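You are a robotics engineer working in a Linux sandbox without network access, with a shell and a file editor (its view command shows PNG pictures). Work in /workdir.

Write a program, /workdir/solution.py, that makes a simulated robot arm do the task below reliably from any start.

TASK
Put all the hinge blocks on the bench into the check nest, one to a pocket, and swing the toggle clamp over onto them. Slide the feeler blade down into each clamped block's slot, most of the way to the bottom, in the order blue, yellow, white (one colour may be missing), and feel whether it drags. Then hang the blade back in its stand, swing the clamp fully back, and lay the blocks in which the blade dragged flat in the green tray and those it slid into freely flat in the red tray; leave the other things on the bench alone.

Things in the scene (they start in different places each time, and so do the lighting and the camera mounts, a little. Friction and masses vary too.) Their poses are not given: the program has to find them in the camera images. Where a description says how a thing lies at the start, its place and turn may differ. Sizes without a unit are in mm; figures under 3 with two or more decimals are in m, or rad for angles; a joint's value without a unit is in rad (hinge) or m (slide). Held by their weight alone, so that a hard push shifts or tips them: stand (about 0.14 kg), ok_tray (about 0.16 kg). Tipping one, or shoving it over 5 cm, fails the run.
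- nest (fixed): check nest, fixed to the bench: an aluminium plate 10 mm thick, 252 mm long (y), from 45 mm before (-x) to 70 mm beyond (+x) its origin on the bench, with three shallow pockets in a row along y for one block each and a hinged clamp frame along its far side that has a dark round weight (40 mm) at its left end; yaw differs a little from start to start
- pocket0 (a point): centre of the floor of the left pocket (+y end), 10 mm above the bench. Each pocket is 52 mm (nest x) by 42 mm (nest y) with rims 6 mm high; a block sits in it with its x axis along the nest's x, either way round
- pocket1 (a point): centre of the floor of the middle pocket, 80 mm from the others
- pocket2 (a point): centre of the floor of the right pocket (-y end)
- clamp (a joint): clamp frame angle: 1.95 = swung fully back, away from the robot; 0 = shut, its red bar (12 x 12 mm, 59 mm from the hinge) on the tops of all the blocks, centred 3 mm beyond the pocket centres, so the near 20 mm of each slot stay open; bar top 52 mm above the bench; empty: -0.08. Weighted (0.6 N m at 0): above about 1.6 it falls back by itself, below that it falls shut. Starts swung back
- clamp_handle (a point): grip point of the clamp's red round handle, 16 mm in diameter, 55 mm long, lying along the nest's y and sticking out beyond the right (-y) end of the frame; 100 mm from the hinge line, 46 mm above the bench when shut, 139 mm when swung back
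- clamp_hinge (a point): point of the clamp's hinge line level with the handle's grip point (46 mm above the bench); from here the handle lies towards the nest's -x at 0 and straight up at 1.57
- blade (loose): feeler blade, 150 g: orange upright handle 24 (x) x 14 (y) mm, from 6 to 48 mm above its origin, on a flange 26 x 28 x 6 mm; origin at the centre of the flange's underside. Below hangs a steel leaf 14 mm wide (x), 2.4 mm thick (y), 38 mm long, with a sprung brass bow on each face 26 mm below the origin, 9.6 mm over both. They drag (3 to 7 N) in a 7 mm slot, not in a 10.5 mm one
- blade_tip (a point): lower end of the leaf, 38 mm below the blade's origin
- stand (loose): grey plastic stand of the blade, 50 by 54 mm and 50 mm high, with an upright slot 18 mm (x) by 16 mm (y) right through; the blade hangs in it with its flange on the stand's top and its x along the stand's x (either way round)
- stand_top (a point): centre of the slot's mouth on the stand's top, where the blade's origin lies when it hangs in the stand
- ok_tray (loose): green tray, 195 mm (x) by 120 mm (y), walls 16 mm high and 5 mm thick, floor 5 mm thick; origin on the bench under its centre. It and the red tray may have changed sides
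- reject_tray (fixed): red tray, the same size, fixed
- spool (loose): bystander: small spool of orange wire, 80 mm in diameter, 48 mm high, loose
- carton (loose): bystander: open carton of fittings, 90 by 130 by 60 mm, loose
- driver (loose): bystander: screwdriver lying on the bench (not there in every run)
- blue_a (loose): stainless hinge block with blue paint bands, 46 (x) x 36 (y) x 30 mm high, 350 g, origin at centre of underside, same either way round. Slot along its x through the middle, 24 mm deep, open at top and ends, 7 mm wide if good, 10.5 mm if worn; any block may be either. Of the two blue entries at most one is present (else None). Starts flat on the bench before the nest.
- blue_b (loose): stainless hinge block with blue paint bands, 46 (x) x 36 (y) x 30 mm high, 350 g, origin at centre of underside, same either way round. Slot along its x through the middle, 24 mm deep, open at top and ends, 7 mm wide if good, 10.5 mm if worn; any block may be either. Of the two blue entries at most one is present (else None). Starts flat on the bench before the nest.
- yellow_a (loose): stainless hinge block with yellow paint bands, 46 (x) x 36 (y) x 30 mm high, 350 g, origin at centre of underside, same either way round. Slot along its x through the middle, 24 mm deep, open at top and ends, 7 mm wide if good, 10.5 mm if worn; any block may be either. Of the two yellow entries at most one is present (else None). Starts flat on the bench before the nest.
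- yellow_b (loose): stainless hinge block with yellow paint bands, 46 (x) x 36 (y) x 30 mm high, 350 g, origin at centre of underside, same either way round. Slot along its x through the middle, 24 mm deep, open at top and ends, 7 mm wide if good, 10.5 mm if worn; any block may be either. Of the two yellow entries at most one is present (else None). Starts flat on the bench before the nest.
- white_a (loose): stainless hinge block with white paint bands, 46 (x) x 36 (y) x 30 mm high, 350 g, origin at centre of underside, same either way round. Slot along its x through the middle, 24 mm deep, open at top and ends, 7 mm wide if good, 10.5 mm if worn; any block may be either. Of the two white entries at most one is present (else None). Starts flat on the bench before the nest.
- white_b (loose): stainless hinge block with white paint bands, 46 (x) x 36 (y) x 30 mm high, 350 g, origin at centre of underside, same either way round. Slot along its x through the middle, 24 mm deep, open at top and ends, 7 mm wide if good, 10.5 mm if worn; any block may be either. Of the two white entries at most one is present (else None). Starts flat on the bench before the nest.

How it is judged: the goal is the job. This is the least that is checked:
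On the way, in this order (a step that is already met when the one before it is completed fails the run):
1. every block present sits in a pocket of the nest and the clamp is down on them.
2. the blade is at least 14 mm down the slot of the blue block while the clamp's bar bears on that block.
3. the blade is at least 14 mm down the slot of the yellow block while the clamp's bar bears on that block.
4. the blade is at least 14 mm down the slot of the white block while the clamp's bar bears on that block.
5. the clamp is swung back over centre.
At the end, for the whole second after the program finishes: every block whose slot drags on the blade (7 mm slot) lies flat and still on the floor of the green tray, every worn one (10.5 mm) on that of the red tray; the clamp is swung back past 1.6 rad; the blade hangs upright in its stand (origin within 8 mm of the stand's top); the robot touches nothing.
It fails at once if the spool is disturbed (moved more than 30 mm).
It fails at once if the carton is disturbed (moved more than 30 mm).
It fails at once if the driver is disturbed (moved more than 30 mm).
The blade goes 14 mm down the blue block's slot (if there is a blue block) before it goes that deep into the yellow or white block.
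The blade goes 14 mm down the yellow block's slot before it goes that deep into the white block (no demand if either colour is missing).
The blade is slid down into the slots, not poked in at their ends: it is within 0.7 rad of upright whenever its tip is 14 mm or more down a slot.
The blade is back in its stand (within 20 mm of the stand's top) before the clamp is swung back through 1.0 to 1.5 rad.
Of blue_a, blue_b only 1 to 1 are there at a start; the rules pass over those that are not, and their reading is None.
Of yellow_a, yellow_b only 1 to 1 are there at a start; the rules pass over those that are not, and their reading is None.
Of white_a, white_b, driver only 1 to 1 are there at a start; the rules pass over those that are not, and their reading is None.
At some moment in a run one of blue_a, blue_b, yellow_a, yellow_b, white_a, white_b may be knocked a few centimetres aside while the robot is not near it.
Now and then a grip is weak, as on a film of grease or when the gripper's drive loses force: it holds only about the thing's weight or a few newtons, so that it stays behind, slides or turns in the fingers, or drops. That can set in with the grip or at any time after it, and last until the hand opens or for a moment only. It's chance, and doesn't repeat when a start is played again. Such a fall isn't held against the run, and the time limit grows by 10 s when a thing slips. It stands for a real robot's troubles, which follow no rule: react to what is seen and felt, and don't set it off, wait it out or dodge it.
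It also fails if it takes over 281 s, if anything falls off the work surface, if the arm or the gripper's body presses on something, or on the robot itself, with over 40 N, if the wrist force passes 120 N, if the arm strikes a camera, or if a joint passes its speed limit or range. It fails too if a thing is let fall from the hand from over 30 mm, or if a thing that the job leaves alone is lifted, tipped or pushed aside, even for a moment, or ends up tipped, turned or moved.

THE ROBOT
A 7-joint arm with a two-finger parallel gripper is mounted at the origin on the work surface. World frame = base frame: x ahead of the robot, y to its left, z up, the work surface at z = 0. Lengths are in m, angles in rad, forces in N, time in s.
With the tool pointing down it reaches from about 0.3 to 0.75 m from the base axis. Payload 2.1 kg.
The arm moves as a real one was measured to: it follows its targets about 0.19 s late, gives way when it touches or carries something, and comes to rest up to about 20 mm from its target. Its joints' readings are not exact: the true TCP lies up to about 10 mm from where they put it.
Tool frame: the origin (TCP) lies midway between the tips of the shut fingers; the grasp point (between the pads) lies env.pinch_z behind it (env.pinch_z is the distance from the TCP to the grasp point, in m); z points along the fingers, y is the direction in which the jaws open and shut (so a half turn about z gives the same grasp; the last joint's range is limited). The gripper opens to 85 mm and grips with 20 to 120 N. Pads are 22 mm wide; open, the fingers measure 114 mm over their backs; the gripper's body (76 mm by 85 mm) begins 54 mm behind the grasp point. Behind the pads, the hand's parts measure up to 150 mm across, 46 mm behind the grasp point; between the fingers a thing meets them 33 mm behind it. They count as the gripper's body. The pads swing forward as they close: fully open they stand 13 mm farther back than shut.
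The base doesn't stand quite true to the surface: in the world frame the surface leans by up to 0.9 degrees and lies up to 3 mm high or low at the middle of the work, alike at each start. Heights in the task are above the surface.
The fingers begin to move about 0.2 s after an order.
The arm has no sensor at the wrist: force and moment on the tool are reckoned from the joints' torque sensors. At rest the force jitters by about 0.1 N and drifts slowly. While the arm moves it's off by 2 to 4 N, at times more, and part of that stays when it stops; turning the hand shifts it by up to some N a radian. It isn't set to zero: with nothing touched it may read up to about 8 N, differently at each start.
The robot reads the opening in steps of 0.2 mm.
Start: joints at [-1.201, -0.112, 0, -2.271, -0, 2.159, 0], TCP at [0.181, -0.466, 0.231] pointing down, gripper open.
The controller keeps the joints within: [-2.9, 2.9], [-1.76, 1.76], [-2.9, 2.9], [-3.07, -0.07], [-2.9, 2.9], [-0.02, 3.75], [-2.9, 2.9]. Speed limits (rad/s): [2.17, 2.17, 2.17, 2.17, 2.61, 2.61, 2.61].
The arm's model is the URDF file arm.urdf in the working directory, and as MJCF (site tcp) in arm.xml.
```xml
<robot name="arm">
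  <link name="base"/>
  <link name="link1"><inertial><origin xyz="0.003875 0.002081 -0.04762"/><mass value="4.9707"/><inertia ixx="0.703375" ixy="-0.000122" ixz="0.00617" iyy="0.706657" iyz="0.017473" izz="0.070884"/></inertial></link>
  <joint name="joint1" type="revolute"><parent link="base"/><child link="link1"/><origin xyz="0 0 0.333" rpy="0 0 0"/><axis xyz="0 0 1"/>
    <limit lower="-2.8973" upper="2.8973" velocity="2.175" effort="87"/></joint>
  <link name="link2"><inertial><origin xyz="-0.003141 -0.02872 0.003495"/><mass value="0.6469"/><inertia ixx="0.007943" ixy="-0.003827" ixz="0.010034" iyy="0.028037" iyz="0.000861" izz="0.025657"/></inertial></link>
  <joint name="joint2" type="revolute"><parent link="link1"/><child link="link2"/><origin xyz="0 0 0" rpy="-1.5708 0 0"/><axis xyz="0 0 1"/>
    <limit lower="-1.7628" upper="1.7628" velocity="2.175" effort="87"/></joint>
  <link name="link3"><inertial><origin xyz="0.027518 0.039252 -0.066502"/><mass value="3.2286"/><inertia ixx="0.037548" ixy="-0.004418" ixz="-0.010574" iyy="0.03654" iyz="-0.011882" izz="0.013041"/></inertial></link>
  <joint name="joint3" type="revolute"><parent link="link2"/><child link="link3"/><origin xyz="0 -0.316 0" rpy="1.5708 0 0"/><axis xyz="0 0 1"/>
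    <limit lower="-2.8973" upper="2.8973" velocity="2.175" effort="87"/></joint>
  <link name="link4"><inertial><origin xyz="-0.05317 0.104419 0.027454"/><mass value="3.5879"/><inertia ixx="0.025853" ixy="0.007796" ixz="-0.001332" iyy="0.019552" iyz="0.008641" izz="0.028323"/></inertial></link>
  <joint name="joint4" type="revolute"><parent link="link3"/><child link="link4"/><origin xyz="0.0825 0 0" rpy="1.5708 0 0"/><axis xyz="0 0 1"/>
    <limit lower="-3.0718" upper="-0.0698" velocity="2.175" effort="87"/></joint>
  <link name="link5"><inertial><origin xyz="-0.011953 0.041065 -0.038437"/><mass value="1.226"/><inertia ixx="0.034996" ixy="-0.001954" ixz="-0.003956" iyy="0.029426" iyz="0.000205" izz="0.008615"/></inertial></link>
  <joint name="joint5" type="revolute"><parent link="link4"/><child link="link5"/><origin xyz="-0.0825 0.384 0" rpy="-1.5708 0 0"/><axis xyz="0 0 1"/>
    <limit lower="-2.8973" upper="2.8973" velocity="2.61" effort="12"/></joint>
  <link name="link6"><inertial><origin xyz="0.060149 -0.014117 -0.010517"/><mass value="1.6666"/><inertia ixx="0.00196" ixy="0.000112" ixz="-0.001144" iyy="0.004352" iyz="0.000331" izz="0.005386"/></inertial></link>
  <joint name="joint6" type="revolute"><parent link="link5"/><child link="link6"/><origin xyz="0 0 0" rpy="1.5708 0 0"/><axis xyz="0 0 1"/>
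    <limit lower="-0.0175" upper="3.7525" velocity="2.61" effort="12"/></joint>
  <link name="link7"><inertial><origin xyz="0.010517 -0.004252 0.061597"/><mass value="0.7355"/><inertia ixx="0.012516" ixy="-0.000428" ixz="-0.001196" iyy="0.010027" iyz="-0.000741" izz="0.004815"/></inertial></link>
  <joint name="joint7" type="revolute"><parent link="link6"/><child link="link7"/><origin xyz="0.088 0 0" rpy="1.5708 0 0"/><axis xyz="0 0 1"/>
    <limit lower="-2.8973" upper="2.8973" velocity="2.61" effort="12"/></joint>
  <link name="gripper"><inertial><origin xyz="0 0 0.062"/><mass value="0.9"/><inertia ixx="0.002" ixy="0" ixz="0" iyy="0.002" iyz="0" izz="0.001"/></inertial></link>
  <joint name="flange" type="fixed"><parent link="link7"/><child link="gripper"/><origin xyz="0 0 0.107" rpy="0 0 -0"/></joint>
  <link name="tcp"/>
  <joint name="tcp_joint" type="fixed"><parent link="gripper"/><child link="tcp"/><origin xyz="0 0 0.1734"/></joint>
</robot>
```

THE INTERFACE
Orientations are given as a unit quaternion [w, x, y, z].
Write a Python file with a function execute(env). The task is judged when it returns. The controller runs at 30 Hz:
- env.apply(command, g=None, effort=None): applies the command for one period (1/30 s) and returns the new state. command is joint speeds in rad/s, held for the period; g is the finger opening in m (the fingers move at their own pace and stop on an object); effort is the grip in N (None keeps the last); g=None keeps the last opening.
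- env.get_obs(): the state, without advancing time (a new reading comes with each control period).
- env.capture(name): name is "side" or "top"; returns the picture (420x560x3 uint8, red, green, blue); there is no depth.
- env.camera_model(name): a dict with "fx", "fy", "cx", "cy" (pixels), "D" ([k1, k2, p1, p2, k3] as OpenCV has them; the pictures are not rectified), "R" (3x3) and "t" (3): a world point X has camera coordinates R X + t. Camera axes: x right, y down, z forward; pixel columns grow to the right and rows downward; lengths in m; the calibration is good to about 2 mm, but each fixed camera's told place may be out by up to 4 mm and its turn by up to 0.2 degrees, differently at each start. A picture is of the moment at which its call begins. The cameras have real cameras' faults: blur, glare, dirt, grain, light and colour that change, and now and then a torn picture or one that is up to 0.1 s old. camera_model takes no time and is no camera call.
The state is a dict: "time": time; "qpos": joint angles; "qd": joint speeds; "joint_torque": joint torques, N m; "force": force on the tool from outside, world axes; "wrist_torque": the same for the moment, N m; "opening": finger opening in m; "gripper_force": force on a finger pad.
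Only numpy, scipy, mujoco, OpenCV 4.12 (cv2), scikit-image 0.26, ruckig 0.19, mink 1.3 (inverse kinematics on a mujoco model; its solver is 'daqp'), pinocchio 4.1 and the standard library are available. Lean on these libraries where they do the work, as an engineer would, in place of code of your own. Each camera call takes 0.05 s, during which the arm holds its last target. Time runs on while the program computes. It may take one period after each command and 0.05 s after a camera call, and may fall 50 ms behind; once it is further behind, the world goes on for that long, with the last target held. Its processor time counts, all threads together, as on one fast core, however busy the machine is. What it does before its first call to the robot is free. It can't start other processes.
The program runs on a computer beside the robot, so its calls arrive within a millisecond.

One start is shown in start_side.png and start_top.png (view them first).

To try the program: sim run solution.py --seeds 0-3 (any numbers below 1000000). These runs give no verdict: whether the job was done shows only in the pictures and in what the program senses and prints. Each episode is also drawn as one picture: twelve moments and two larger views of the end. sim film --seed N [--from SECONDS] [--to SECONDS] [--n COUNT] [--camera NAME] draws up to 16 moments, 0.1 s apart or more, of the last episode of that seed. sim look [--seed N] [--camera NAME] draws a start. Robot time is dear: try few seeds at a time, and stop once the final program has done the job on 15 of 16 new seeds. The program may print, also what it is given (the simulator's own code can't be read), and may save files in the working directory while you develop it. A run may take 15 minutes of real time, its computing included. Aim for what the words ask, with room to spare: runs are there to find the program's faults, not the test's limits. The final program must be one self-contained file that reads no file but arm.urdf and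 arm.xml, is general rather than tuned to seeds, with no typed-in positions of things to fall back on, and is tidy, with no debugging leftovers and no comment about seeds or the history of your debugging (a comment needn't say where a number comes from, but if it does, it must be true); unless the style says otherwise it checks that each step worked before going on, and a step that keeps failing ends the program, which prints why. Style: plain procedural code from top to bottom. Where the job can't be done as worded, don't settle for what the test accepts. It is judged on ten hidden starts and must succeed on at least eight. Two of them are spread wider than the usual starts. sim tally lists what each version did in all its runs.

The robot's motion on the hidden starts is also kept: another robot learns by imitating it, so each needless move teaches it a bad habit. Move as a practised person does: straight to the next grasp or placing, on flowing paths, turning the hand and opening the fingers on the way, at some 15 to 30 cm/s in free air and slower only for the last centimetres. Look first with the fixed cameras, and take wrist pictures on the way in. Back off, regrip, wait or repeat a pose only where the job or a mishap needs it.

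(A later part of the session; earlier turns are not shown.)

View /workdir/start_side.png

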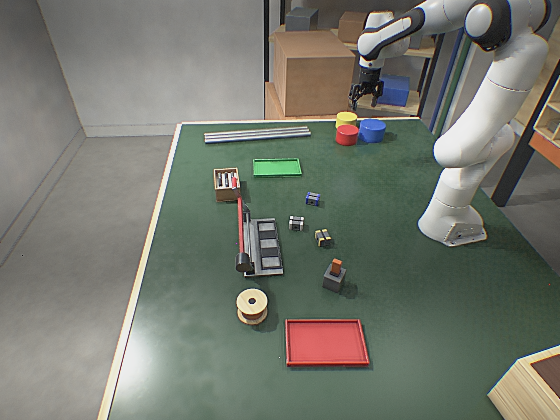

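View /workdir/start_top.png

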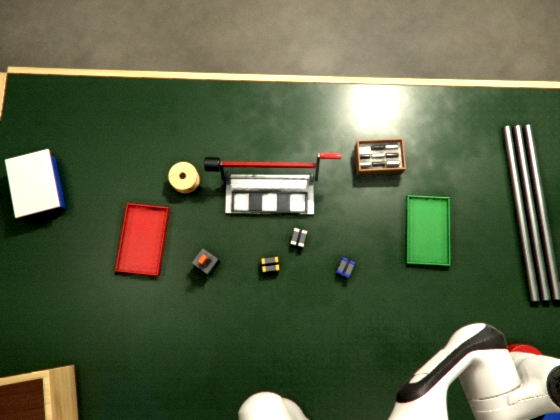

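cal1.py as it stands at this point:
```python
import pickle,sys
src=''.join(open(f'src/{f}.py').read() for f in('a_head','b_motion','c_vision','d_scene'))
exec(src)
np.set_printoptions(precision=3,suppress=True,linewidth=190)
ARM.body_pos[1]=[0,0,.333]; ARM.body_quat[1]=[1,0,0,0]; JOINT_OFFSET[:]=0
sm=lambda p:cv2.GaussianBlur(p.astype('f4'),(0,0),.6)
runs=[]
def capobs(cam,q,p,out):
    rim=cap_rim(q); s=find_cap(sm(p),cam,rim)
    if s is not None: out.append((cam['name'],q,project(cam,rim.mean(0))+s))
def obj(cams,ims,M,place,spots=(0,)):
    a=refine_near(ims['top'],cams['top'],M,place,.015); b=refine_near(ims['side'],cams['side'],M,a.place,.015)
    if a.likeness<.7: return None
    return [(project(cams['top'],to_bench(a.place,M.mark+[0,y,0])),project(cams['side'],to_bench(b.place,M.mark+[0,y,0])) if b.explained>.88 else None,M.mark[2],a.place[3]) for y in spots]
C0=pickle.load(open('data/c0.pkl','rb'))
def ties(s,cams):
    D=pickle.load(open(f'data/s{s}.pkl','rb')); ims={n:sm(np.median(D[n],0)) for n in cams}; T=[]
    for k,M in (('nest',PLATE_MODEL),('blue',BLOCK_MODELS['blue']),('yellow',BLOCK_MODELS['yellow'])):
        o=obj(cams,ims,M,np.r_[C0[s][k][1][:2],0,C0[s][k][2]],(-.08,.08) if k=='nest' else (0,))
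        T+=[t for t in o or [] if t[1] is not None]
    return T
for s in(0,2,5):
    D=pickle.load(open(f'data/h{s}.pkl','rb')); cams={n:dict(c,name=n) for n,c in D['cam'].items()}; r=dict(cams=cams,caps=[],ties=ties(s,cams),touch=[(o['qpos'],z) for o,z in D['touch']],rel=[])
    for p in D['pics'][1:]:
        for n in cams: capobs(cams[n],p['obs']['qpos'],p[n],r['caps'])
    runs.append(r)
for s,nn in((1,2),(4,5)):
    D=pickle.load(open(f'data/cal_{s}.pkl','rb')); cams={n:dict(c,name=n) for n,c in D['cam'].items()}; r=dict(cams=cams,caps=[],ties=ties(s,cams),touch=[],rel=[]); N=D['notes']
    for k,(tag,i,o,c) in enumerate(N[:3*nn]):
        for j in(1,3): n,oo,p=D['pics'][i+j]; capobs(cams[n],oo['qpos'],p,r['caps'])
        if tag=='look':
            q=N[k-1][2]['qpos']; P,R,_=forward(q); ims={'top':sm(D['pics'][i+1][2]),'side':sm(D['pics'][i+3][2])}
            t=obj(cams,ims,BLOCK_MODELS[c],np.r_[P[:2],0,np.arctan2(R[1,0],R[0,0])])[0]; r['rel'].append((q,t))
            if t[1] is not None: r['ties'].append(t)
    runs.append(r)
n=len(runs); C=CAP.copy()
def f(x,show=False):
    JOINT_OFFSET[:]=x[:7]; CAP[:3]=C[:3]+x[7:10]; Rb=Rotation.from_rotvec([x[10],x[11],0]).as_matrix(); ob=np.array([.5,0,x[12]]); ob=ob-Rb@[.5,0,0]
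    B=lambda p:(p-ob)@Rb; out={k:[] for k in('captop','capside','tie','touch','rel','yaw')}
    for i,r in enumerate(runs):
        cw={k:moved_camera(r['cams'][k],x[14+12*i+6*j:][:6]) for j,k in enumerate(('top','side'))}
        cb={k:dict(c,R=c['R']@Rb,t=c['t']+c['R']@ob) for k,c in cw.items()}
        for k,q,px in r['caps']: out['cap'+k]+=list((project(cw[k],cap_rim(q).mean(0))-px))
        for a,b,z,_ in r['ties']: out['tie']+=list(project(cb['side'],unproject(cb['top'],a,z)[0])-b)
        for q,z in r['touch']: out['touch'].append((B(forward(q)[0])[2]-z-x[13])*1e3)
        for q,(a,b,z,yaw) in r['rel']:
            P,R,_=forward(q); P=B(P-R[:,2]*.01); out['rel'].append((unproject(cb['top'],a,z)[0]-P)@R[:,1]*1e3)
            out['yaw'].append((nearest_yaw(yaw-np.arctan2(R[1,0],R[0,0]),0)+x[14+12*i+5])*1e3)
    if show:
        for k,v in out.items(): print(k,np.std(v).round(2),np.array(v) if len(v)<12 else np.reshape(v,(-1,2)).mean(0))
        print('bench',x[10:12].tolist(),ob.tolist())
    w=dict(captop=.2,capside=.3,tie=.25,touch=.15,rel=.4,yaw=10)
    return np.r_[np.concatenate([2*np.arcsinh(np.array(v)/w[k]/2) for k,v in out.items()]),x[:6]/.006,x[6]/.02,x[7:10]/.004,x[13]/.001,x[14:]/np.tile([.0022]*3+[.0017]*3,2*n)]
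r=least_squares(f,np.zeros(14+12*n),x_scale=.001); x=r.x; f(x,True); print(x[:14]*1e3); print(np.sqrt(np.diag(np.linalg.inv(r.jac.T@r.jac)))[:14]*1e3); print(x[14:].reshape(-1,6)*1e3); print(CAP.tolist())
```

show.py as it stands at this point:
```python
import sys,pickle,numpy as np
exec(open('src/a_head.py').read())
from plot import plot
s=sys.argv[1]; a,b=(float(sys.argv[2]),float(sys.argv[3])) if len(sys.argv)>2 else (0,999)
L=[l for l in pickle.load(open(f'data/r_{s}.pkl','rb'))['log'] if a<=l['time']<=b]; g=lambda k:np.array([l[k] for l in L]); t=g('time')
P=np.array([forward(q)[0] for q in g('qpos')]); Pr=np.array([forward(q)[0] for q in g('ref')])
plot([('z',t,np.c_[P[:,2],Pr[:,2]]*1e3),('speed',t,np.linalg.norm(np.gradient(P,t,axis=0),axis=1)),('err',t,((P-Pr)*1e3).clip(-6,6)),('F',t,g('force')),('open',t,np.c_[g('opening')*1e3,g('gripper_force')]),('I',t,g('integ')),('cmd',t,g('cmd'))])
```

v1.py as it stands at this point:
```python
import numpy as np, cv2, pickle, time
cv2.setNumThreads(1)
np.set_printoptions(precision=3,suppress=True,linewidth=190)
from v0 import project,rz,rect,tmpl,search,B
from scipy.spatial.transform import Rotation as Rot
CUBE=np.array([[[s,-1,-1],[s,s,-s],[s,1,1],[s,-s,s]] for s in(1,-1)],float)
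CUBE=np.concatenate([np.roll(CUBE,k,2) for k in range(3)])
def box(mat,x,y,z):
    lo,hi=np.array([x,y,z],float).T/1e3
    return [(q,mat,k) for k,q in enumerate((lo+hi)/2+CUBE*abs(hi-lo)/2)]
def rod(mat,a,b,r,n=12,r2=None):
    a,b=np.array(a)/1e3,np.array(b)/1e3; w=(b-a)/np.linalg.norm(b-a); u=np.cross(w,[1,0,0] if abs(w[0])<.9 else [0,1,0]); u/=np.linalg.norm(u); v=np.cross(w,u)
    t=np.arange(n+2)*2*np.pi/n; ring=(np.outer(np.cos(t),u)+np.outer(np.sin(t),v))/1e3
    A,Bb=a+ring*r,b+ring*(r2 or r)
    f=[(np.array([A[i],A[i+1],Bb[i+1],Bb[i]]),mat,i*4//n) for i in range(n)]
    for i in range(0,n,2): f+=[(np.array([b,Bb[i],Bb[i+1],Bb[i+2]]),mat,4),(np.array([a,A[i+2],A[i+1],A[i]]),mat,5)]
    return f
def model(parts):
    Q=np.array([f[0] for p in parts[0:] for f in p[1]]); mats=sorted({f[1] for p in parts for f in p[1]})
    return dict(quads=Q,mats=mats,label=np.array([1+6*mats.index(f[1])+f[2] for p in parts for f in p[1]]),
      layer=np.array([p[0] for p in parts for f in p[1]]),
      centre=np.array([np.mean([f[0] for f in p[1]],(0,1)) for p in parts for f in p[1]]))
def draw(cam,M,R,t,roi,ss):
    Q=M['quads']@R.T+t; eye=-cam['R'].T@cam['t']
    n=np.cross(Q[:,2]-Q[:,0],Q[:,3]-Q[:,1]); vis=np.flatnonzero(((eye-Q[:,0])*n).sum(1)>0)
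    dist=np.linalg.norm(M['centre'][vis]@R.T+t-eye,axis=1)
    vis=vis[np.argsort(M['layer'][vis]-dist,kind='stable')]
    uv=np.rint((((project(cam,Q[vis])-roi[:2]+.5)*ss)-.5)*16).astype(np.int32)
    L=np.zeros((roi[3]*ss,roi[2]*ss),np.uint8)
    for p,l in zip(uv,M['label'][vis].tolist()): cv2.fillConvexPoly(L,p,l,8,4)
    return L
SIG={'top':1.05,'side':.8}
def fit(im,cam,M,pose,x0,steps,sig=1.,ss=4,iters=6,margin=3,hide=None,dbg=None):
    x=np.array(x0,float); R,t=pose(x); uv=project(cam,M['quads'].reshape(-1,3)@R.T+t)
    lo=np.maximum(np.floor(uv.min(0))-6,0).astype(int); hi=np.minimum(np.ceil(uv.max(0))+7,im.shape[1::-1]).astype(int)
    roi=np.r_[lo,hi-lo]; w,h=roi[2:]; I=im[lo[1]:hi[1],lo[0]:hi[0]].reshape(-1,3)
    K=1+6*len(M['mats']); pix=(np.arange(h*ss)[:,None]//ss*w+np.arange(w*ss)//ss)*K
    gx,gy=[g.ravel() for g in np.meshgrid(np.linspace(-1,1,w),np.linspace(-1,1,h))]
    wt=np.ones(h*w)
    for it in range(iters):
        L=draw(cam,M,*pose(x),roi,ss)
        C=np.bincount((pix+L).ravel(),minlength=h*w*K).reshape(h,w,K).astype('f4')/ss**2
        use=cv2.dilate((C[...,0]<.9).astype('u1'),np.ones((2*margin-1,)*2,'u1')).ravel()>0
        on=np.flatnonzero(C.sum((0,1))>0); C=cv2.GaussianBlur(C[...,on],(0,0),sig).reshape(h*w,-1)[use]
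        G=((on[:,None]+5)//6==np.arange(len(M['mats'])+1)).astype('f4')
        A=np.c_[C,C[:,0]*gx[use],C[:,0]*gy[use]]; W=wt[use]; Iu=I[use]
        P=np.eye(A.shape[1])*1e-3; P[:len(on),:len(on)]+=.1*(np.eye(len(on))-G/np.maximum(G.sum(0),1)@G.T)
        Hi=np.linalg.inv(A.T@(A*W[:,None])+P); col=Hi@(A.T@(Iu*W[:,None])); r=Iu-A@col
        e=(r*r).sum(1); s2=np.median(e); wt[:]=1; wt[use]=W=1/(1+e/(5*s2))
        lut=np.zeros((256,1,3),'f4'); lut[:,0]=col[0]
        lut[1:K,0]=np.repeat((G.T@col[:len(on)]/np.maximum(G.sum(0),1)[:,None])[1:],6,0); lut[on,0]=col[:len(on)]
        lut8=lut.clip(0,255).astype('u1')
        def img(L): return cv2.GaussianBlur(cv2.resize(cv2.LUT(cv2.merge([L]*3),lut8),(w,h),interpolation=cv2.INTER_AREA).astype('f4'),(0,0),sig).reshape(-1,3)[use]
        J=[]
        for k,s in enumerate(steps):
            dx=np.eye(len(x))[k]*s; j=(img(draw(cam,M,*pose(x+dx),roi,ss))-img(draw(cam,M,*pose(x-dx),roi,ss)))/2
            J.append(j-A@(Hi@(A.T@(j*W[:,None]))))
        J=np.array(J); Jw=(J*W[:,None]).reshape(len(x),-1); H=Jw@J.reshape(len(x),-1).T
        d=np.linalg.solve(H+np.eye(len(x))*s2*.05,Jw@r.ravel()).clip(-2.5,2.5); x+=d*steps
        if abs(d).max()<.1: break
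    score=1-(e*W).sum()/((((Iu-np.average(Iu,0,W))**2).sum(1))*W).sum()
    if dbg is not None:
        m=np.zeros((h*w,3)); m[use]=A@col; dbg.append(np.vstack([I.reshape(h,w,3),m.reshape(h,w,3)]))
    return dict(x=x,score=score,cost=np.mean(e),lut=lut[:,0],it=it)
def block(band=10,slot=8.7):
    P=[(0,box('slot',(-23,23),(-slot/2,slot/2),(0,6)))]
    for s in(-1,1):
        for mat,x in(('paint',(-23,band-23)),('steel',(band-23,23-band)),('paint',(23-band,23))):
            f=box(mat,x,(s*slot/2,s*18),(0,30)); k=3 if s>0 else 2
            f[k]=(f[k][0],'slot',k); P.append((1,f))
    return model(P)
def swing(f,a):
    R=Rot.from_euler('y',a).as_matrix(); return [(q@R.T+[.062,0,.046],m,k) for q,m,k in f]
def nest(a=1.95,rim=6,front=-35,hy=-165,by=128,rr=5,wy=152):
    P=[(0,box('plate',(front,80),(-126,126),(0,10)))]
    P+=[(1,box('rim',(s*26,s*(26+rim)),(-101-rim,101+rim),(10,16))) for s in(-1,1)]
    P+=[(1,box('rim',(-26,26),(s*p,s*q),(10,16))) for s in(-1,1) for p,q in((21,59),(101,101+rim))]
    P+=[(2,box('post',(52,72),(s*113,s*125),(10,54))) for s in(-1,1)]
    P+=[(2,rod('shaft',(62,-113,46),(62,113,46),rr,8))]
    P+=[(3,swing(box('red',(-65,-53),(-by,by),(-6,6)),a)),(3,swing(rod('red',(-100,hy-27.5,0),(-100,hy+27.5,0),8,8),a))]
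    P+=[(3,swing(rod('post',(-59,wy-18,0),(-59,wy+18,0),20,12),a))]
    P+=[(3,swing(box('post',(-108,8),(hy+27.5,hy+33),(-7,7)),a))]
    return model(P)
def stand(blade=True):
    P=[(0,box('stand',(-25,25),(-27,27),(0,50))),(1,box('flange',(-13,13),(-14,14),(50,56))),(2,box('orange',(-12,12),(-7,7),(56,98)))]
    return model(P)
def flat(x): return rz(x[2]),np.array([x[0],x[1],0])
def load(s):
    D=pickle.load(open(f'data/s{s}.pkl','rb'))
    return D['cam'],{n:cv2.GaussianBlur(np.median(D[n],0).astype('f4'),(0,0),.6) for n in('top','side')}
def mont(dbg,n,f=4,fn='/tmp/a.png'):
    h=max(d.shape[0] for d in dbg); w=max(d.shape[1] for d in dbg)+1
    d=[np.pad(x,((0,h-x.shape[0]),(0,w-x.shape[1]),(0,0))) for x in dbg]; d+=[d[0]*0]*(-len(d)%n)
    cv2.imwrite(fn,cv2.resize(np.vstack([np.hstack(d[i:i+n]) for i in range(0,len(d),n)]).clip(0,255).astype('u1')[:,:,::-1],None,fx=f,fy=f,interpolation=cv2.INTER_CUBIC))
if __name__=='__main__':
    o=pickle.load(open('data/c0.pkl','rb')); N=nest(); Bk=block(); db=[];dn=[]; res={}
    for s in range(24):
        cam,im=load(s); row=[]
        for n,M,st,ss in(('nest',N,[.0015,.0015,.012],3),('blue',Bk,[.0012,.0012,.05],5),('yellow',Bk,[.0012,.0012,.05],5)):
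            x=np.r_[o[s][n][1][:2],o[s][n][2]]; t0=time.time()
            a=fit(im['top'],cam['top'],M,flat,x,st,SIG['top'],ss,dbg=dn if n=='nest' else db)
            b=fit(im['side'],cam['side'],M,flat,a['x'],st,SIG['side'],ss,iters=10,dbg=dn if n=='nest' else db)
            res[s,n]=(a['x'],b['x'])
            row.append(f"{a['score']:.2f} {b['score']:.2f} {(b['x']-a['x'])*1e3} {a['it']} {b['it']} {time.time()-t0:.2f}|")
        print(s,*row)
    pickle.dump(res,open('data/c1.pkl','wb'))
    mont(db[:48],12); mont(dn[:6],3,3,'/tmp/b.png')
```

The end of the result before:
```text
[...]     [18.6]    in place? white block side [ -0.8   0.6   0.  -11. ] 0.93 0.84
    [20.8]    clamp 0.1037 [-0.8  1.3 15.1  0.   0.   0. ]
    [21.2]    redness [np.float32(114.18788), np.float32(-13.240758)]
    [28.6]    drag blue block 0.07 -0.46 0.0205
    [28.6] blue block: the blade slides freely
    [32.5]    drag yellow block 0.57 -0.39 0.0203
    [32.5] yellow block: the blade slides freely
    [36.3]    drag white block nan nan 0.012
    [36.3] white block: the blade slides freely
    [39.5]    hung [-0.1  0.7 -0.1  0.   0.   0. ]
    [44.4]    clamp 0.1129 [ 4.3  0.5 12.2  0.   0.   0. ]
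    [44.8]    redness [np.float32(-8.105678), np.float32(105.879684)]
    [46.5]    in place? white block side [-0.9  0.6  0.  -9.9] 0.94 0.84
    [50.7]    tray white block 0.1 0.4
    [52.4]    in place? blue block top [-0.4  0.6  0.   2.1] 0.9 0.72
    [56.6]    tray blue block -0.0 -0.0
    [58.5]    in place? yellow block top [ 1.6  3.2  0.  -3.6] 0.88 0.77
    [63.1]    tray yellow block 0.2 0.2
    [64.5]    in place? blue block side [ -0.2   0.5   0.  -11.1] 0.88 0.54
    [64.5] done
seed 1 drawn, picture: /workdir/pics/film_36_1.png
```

```bash
cd /workdir; python3 show.py 0 28 40; cp /tmp/p.png /tmp/p1.png; python3 show.py 0 9 25
```

View /tmp/p1.png

View /tmp/p.png

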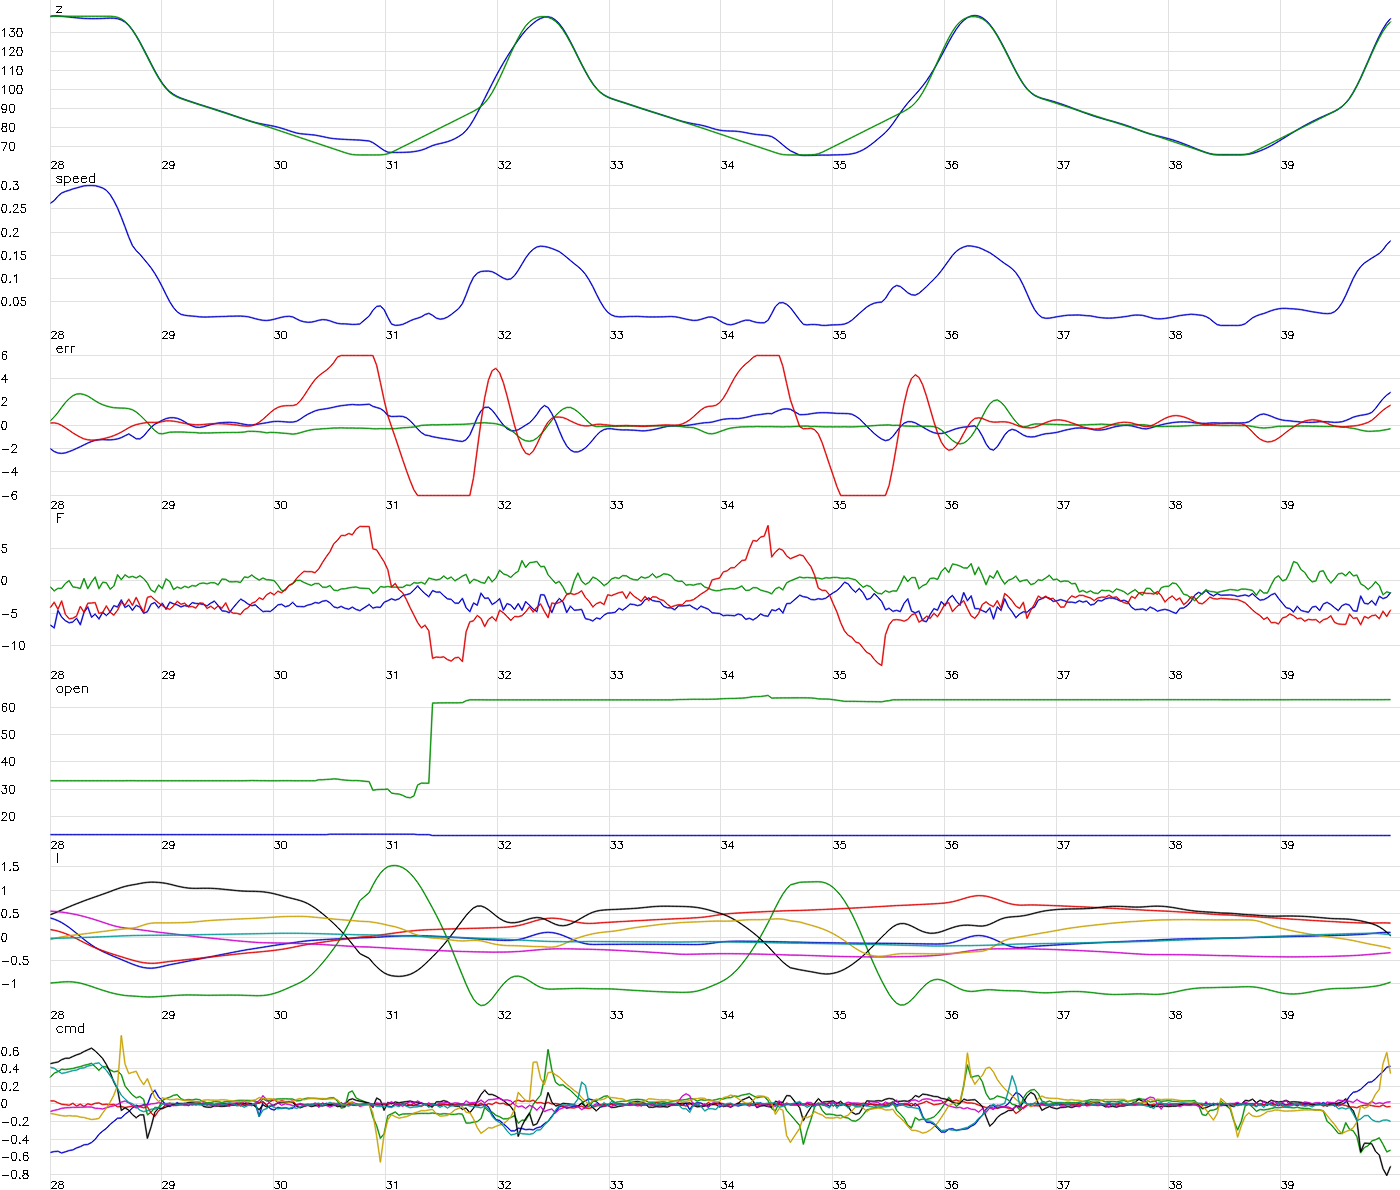

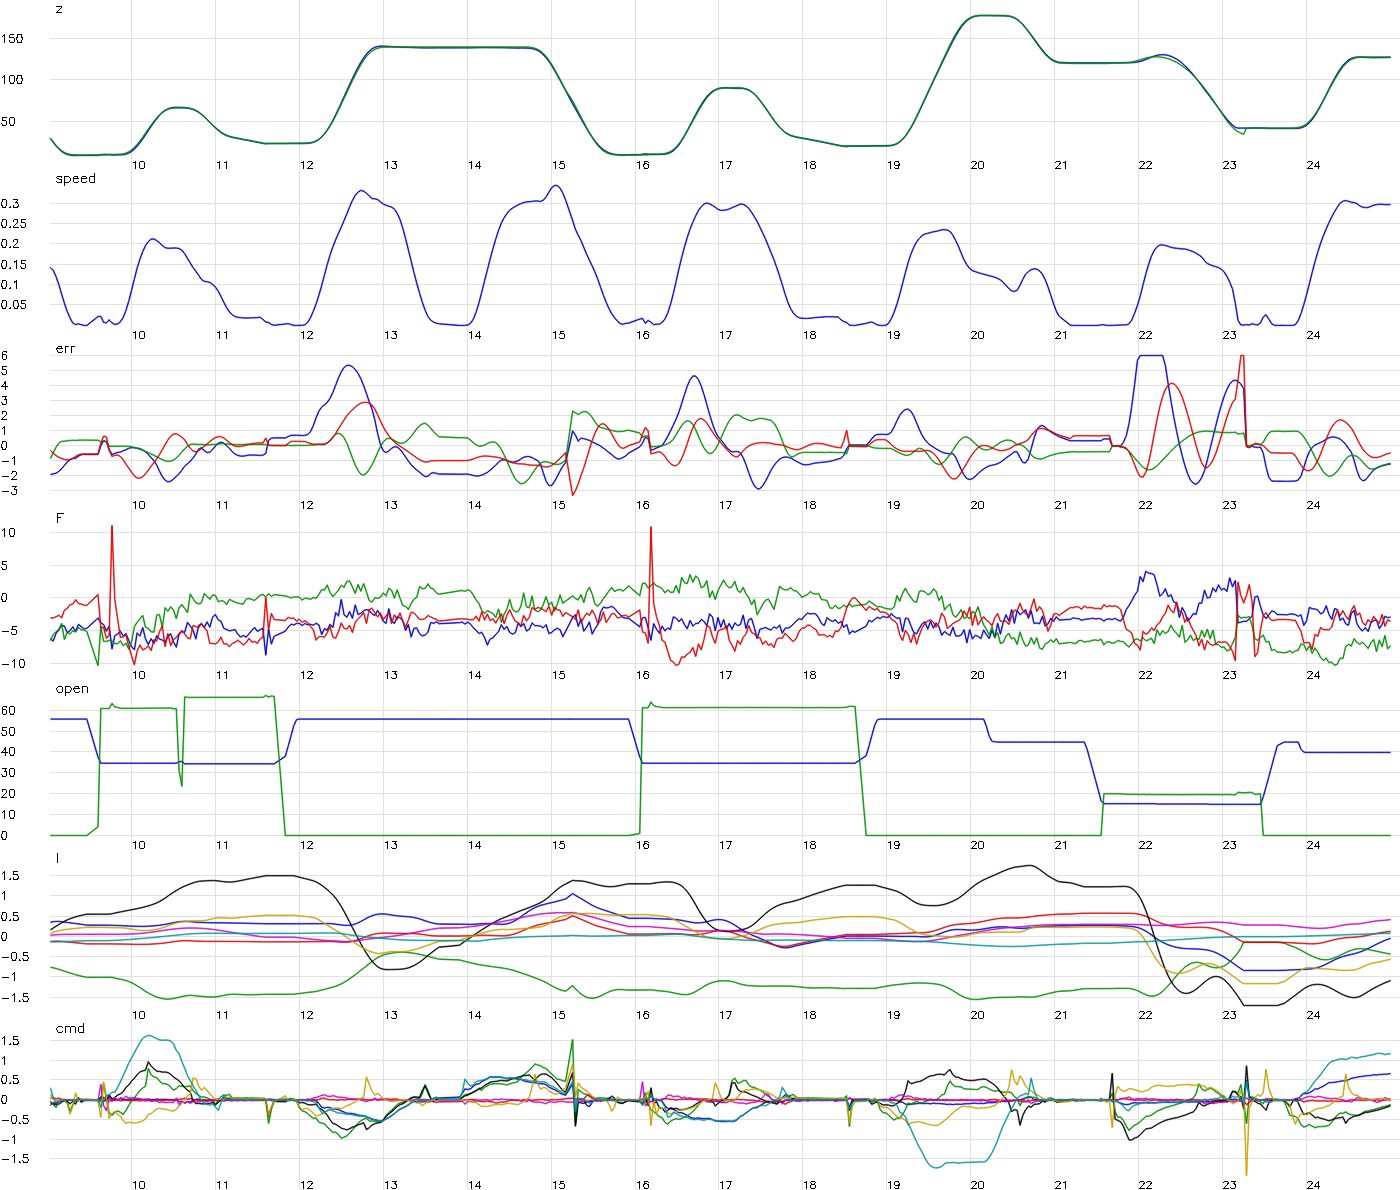

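```bash
cd /workdir; python3 show.py 0 24 33; python3 - <<'E'
import pickle,numpy as np,cv2
exec(''.join(open(f'src/{f}.py').read() for f in('a_head','c_vision')))
out=[]
for s in(0,1):
  D=pickle.load(open(f'data/r_{s}.pkl','rb'))
  print([(round(l['time'],2),round(l['gripper_force'])) for a,l in zip(D['log'],D['log'][1:]) if abs(a['gripper_force']-l['gripper_force'])>5])
  for n,o,p in D['pics']:
    if n=='side' and 24<o['time']<41:
        u=project(D['robot'].cameras[n],forward(o['qpos'])[0]).astype(int); out.append(cv2.resize(p[u[1]-30:u[1]+30,u[0]-25:u[0]+25],None,fx=7,fy=7,interpolation=cv2.INTER_CUBIC))
cv2.imwrite('/tmp/a.png',np.vstack([np.hstack(out[:4]),np.hstack(out[4:8])])[:,:,::-1])
E
```

View /tmp/p.png

View /tmp/a.png

```text
[(4.81, 60), (7.28, 0), (9.62, 61), (10.56, 31), (10.59, 24), (10.62, 67), (11.82, 0), (16.08, 61), (18.75, 0), (21.58, 20), (23.48, 0), (26.7, 58), (27.0, 44), (27.03, 36), (31.42, 62), (42.95, 0), (46.25, 20), (48.15, 0), (50.92, 62), (53.95, 0), (56.97, 61), (60.43, 0), (63.78, 61), (67.32, 0)]
[(4.83, 62), (7.47, 0), (9.45, 6), (9.48, 62), (11.72, 0), (13.83, 61), (16.27, 0), (19.07, 7), (19.1, 20), (21.0, 0), (24.05, 58), (39.7, 0), (42.77, 19), (44.67, 0), (47.47, 62), (50.97, 0), (53.72, 61), (56.88, 0), (59.97, 61), (63.37, 0)]
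Traceback (most recent call last):
  File "<stdin>", line 10, in <module>
ValueError: all the input array dimensions except for the concatenation axis must match exactly, but along dimension 1, the array at index 0 has size 1400 and the array at index 1 has size 1050
```

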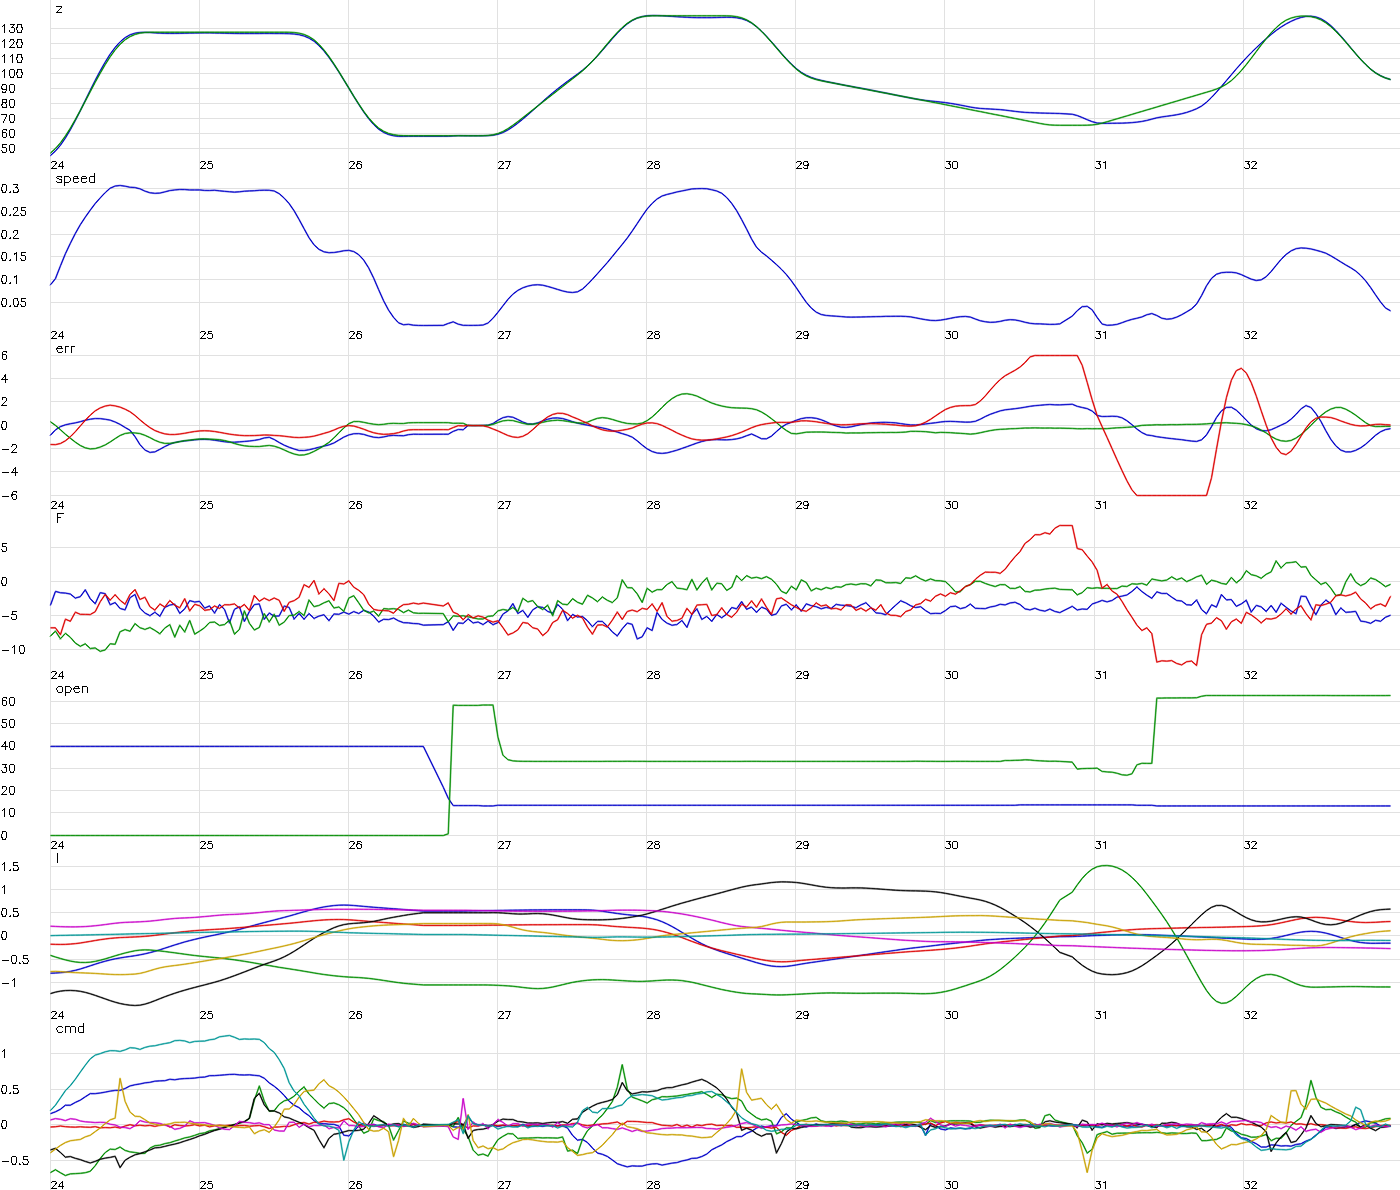

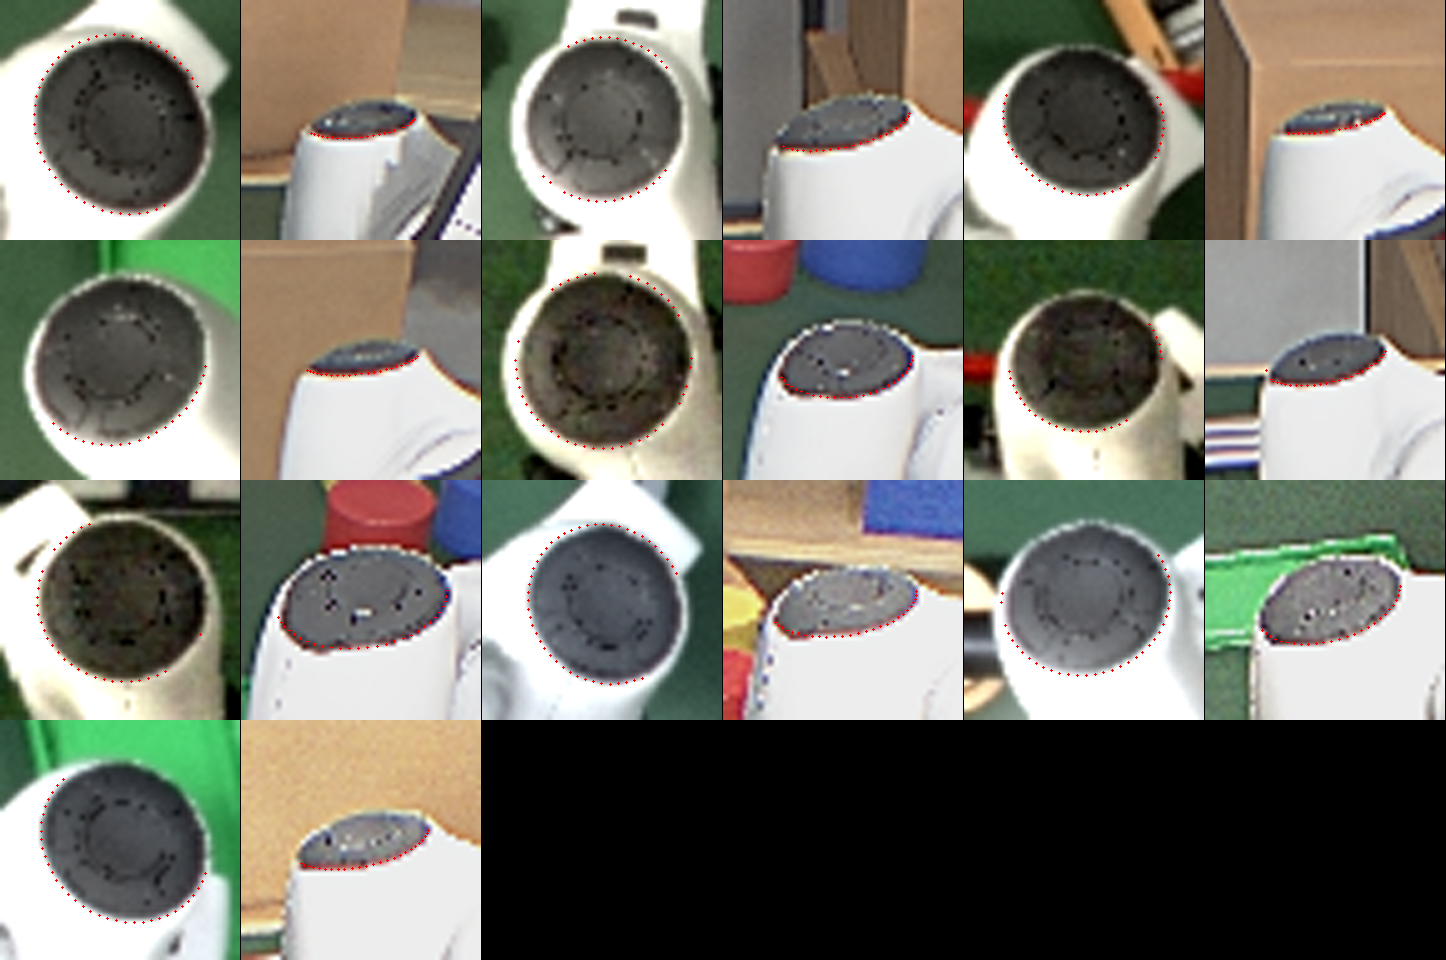

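```bash
cd /workdir; python3 - <<'E'
import pickle,numpy as np,cv2
exec(''.join(open(f'src/{f}.py').read() for f in('a_head','c_vision')))
out=[]
for s in(0,1):
  D=pickle.load(open(f'data/r_{s}.pkl','rb'))
  for n,o,p in D['pics']:
    if n=='side' and 23.8<o['time']<41:
        u=project(D['robot'].cameras[n],forward(o['qpos'])[0]).astype(int); out.append(cv2.resize(p[u[1]-30:u[1]+30,u[0]-25:u[0]+25],None,fx=7,fy=7,interpolation=cv2.INTER_CUBIC))
out+=[out[0]*0]*3
cv2.imwrite('/tmp/a.png',np.vstack([np.hstack(out[:4]),np.hstack(out[4:8])])[:,:,::-1])
E
```

View /tmp/a.png

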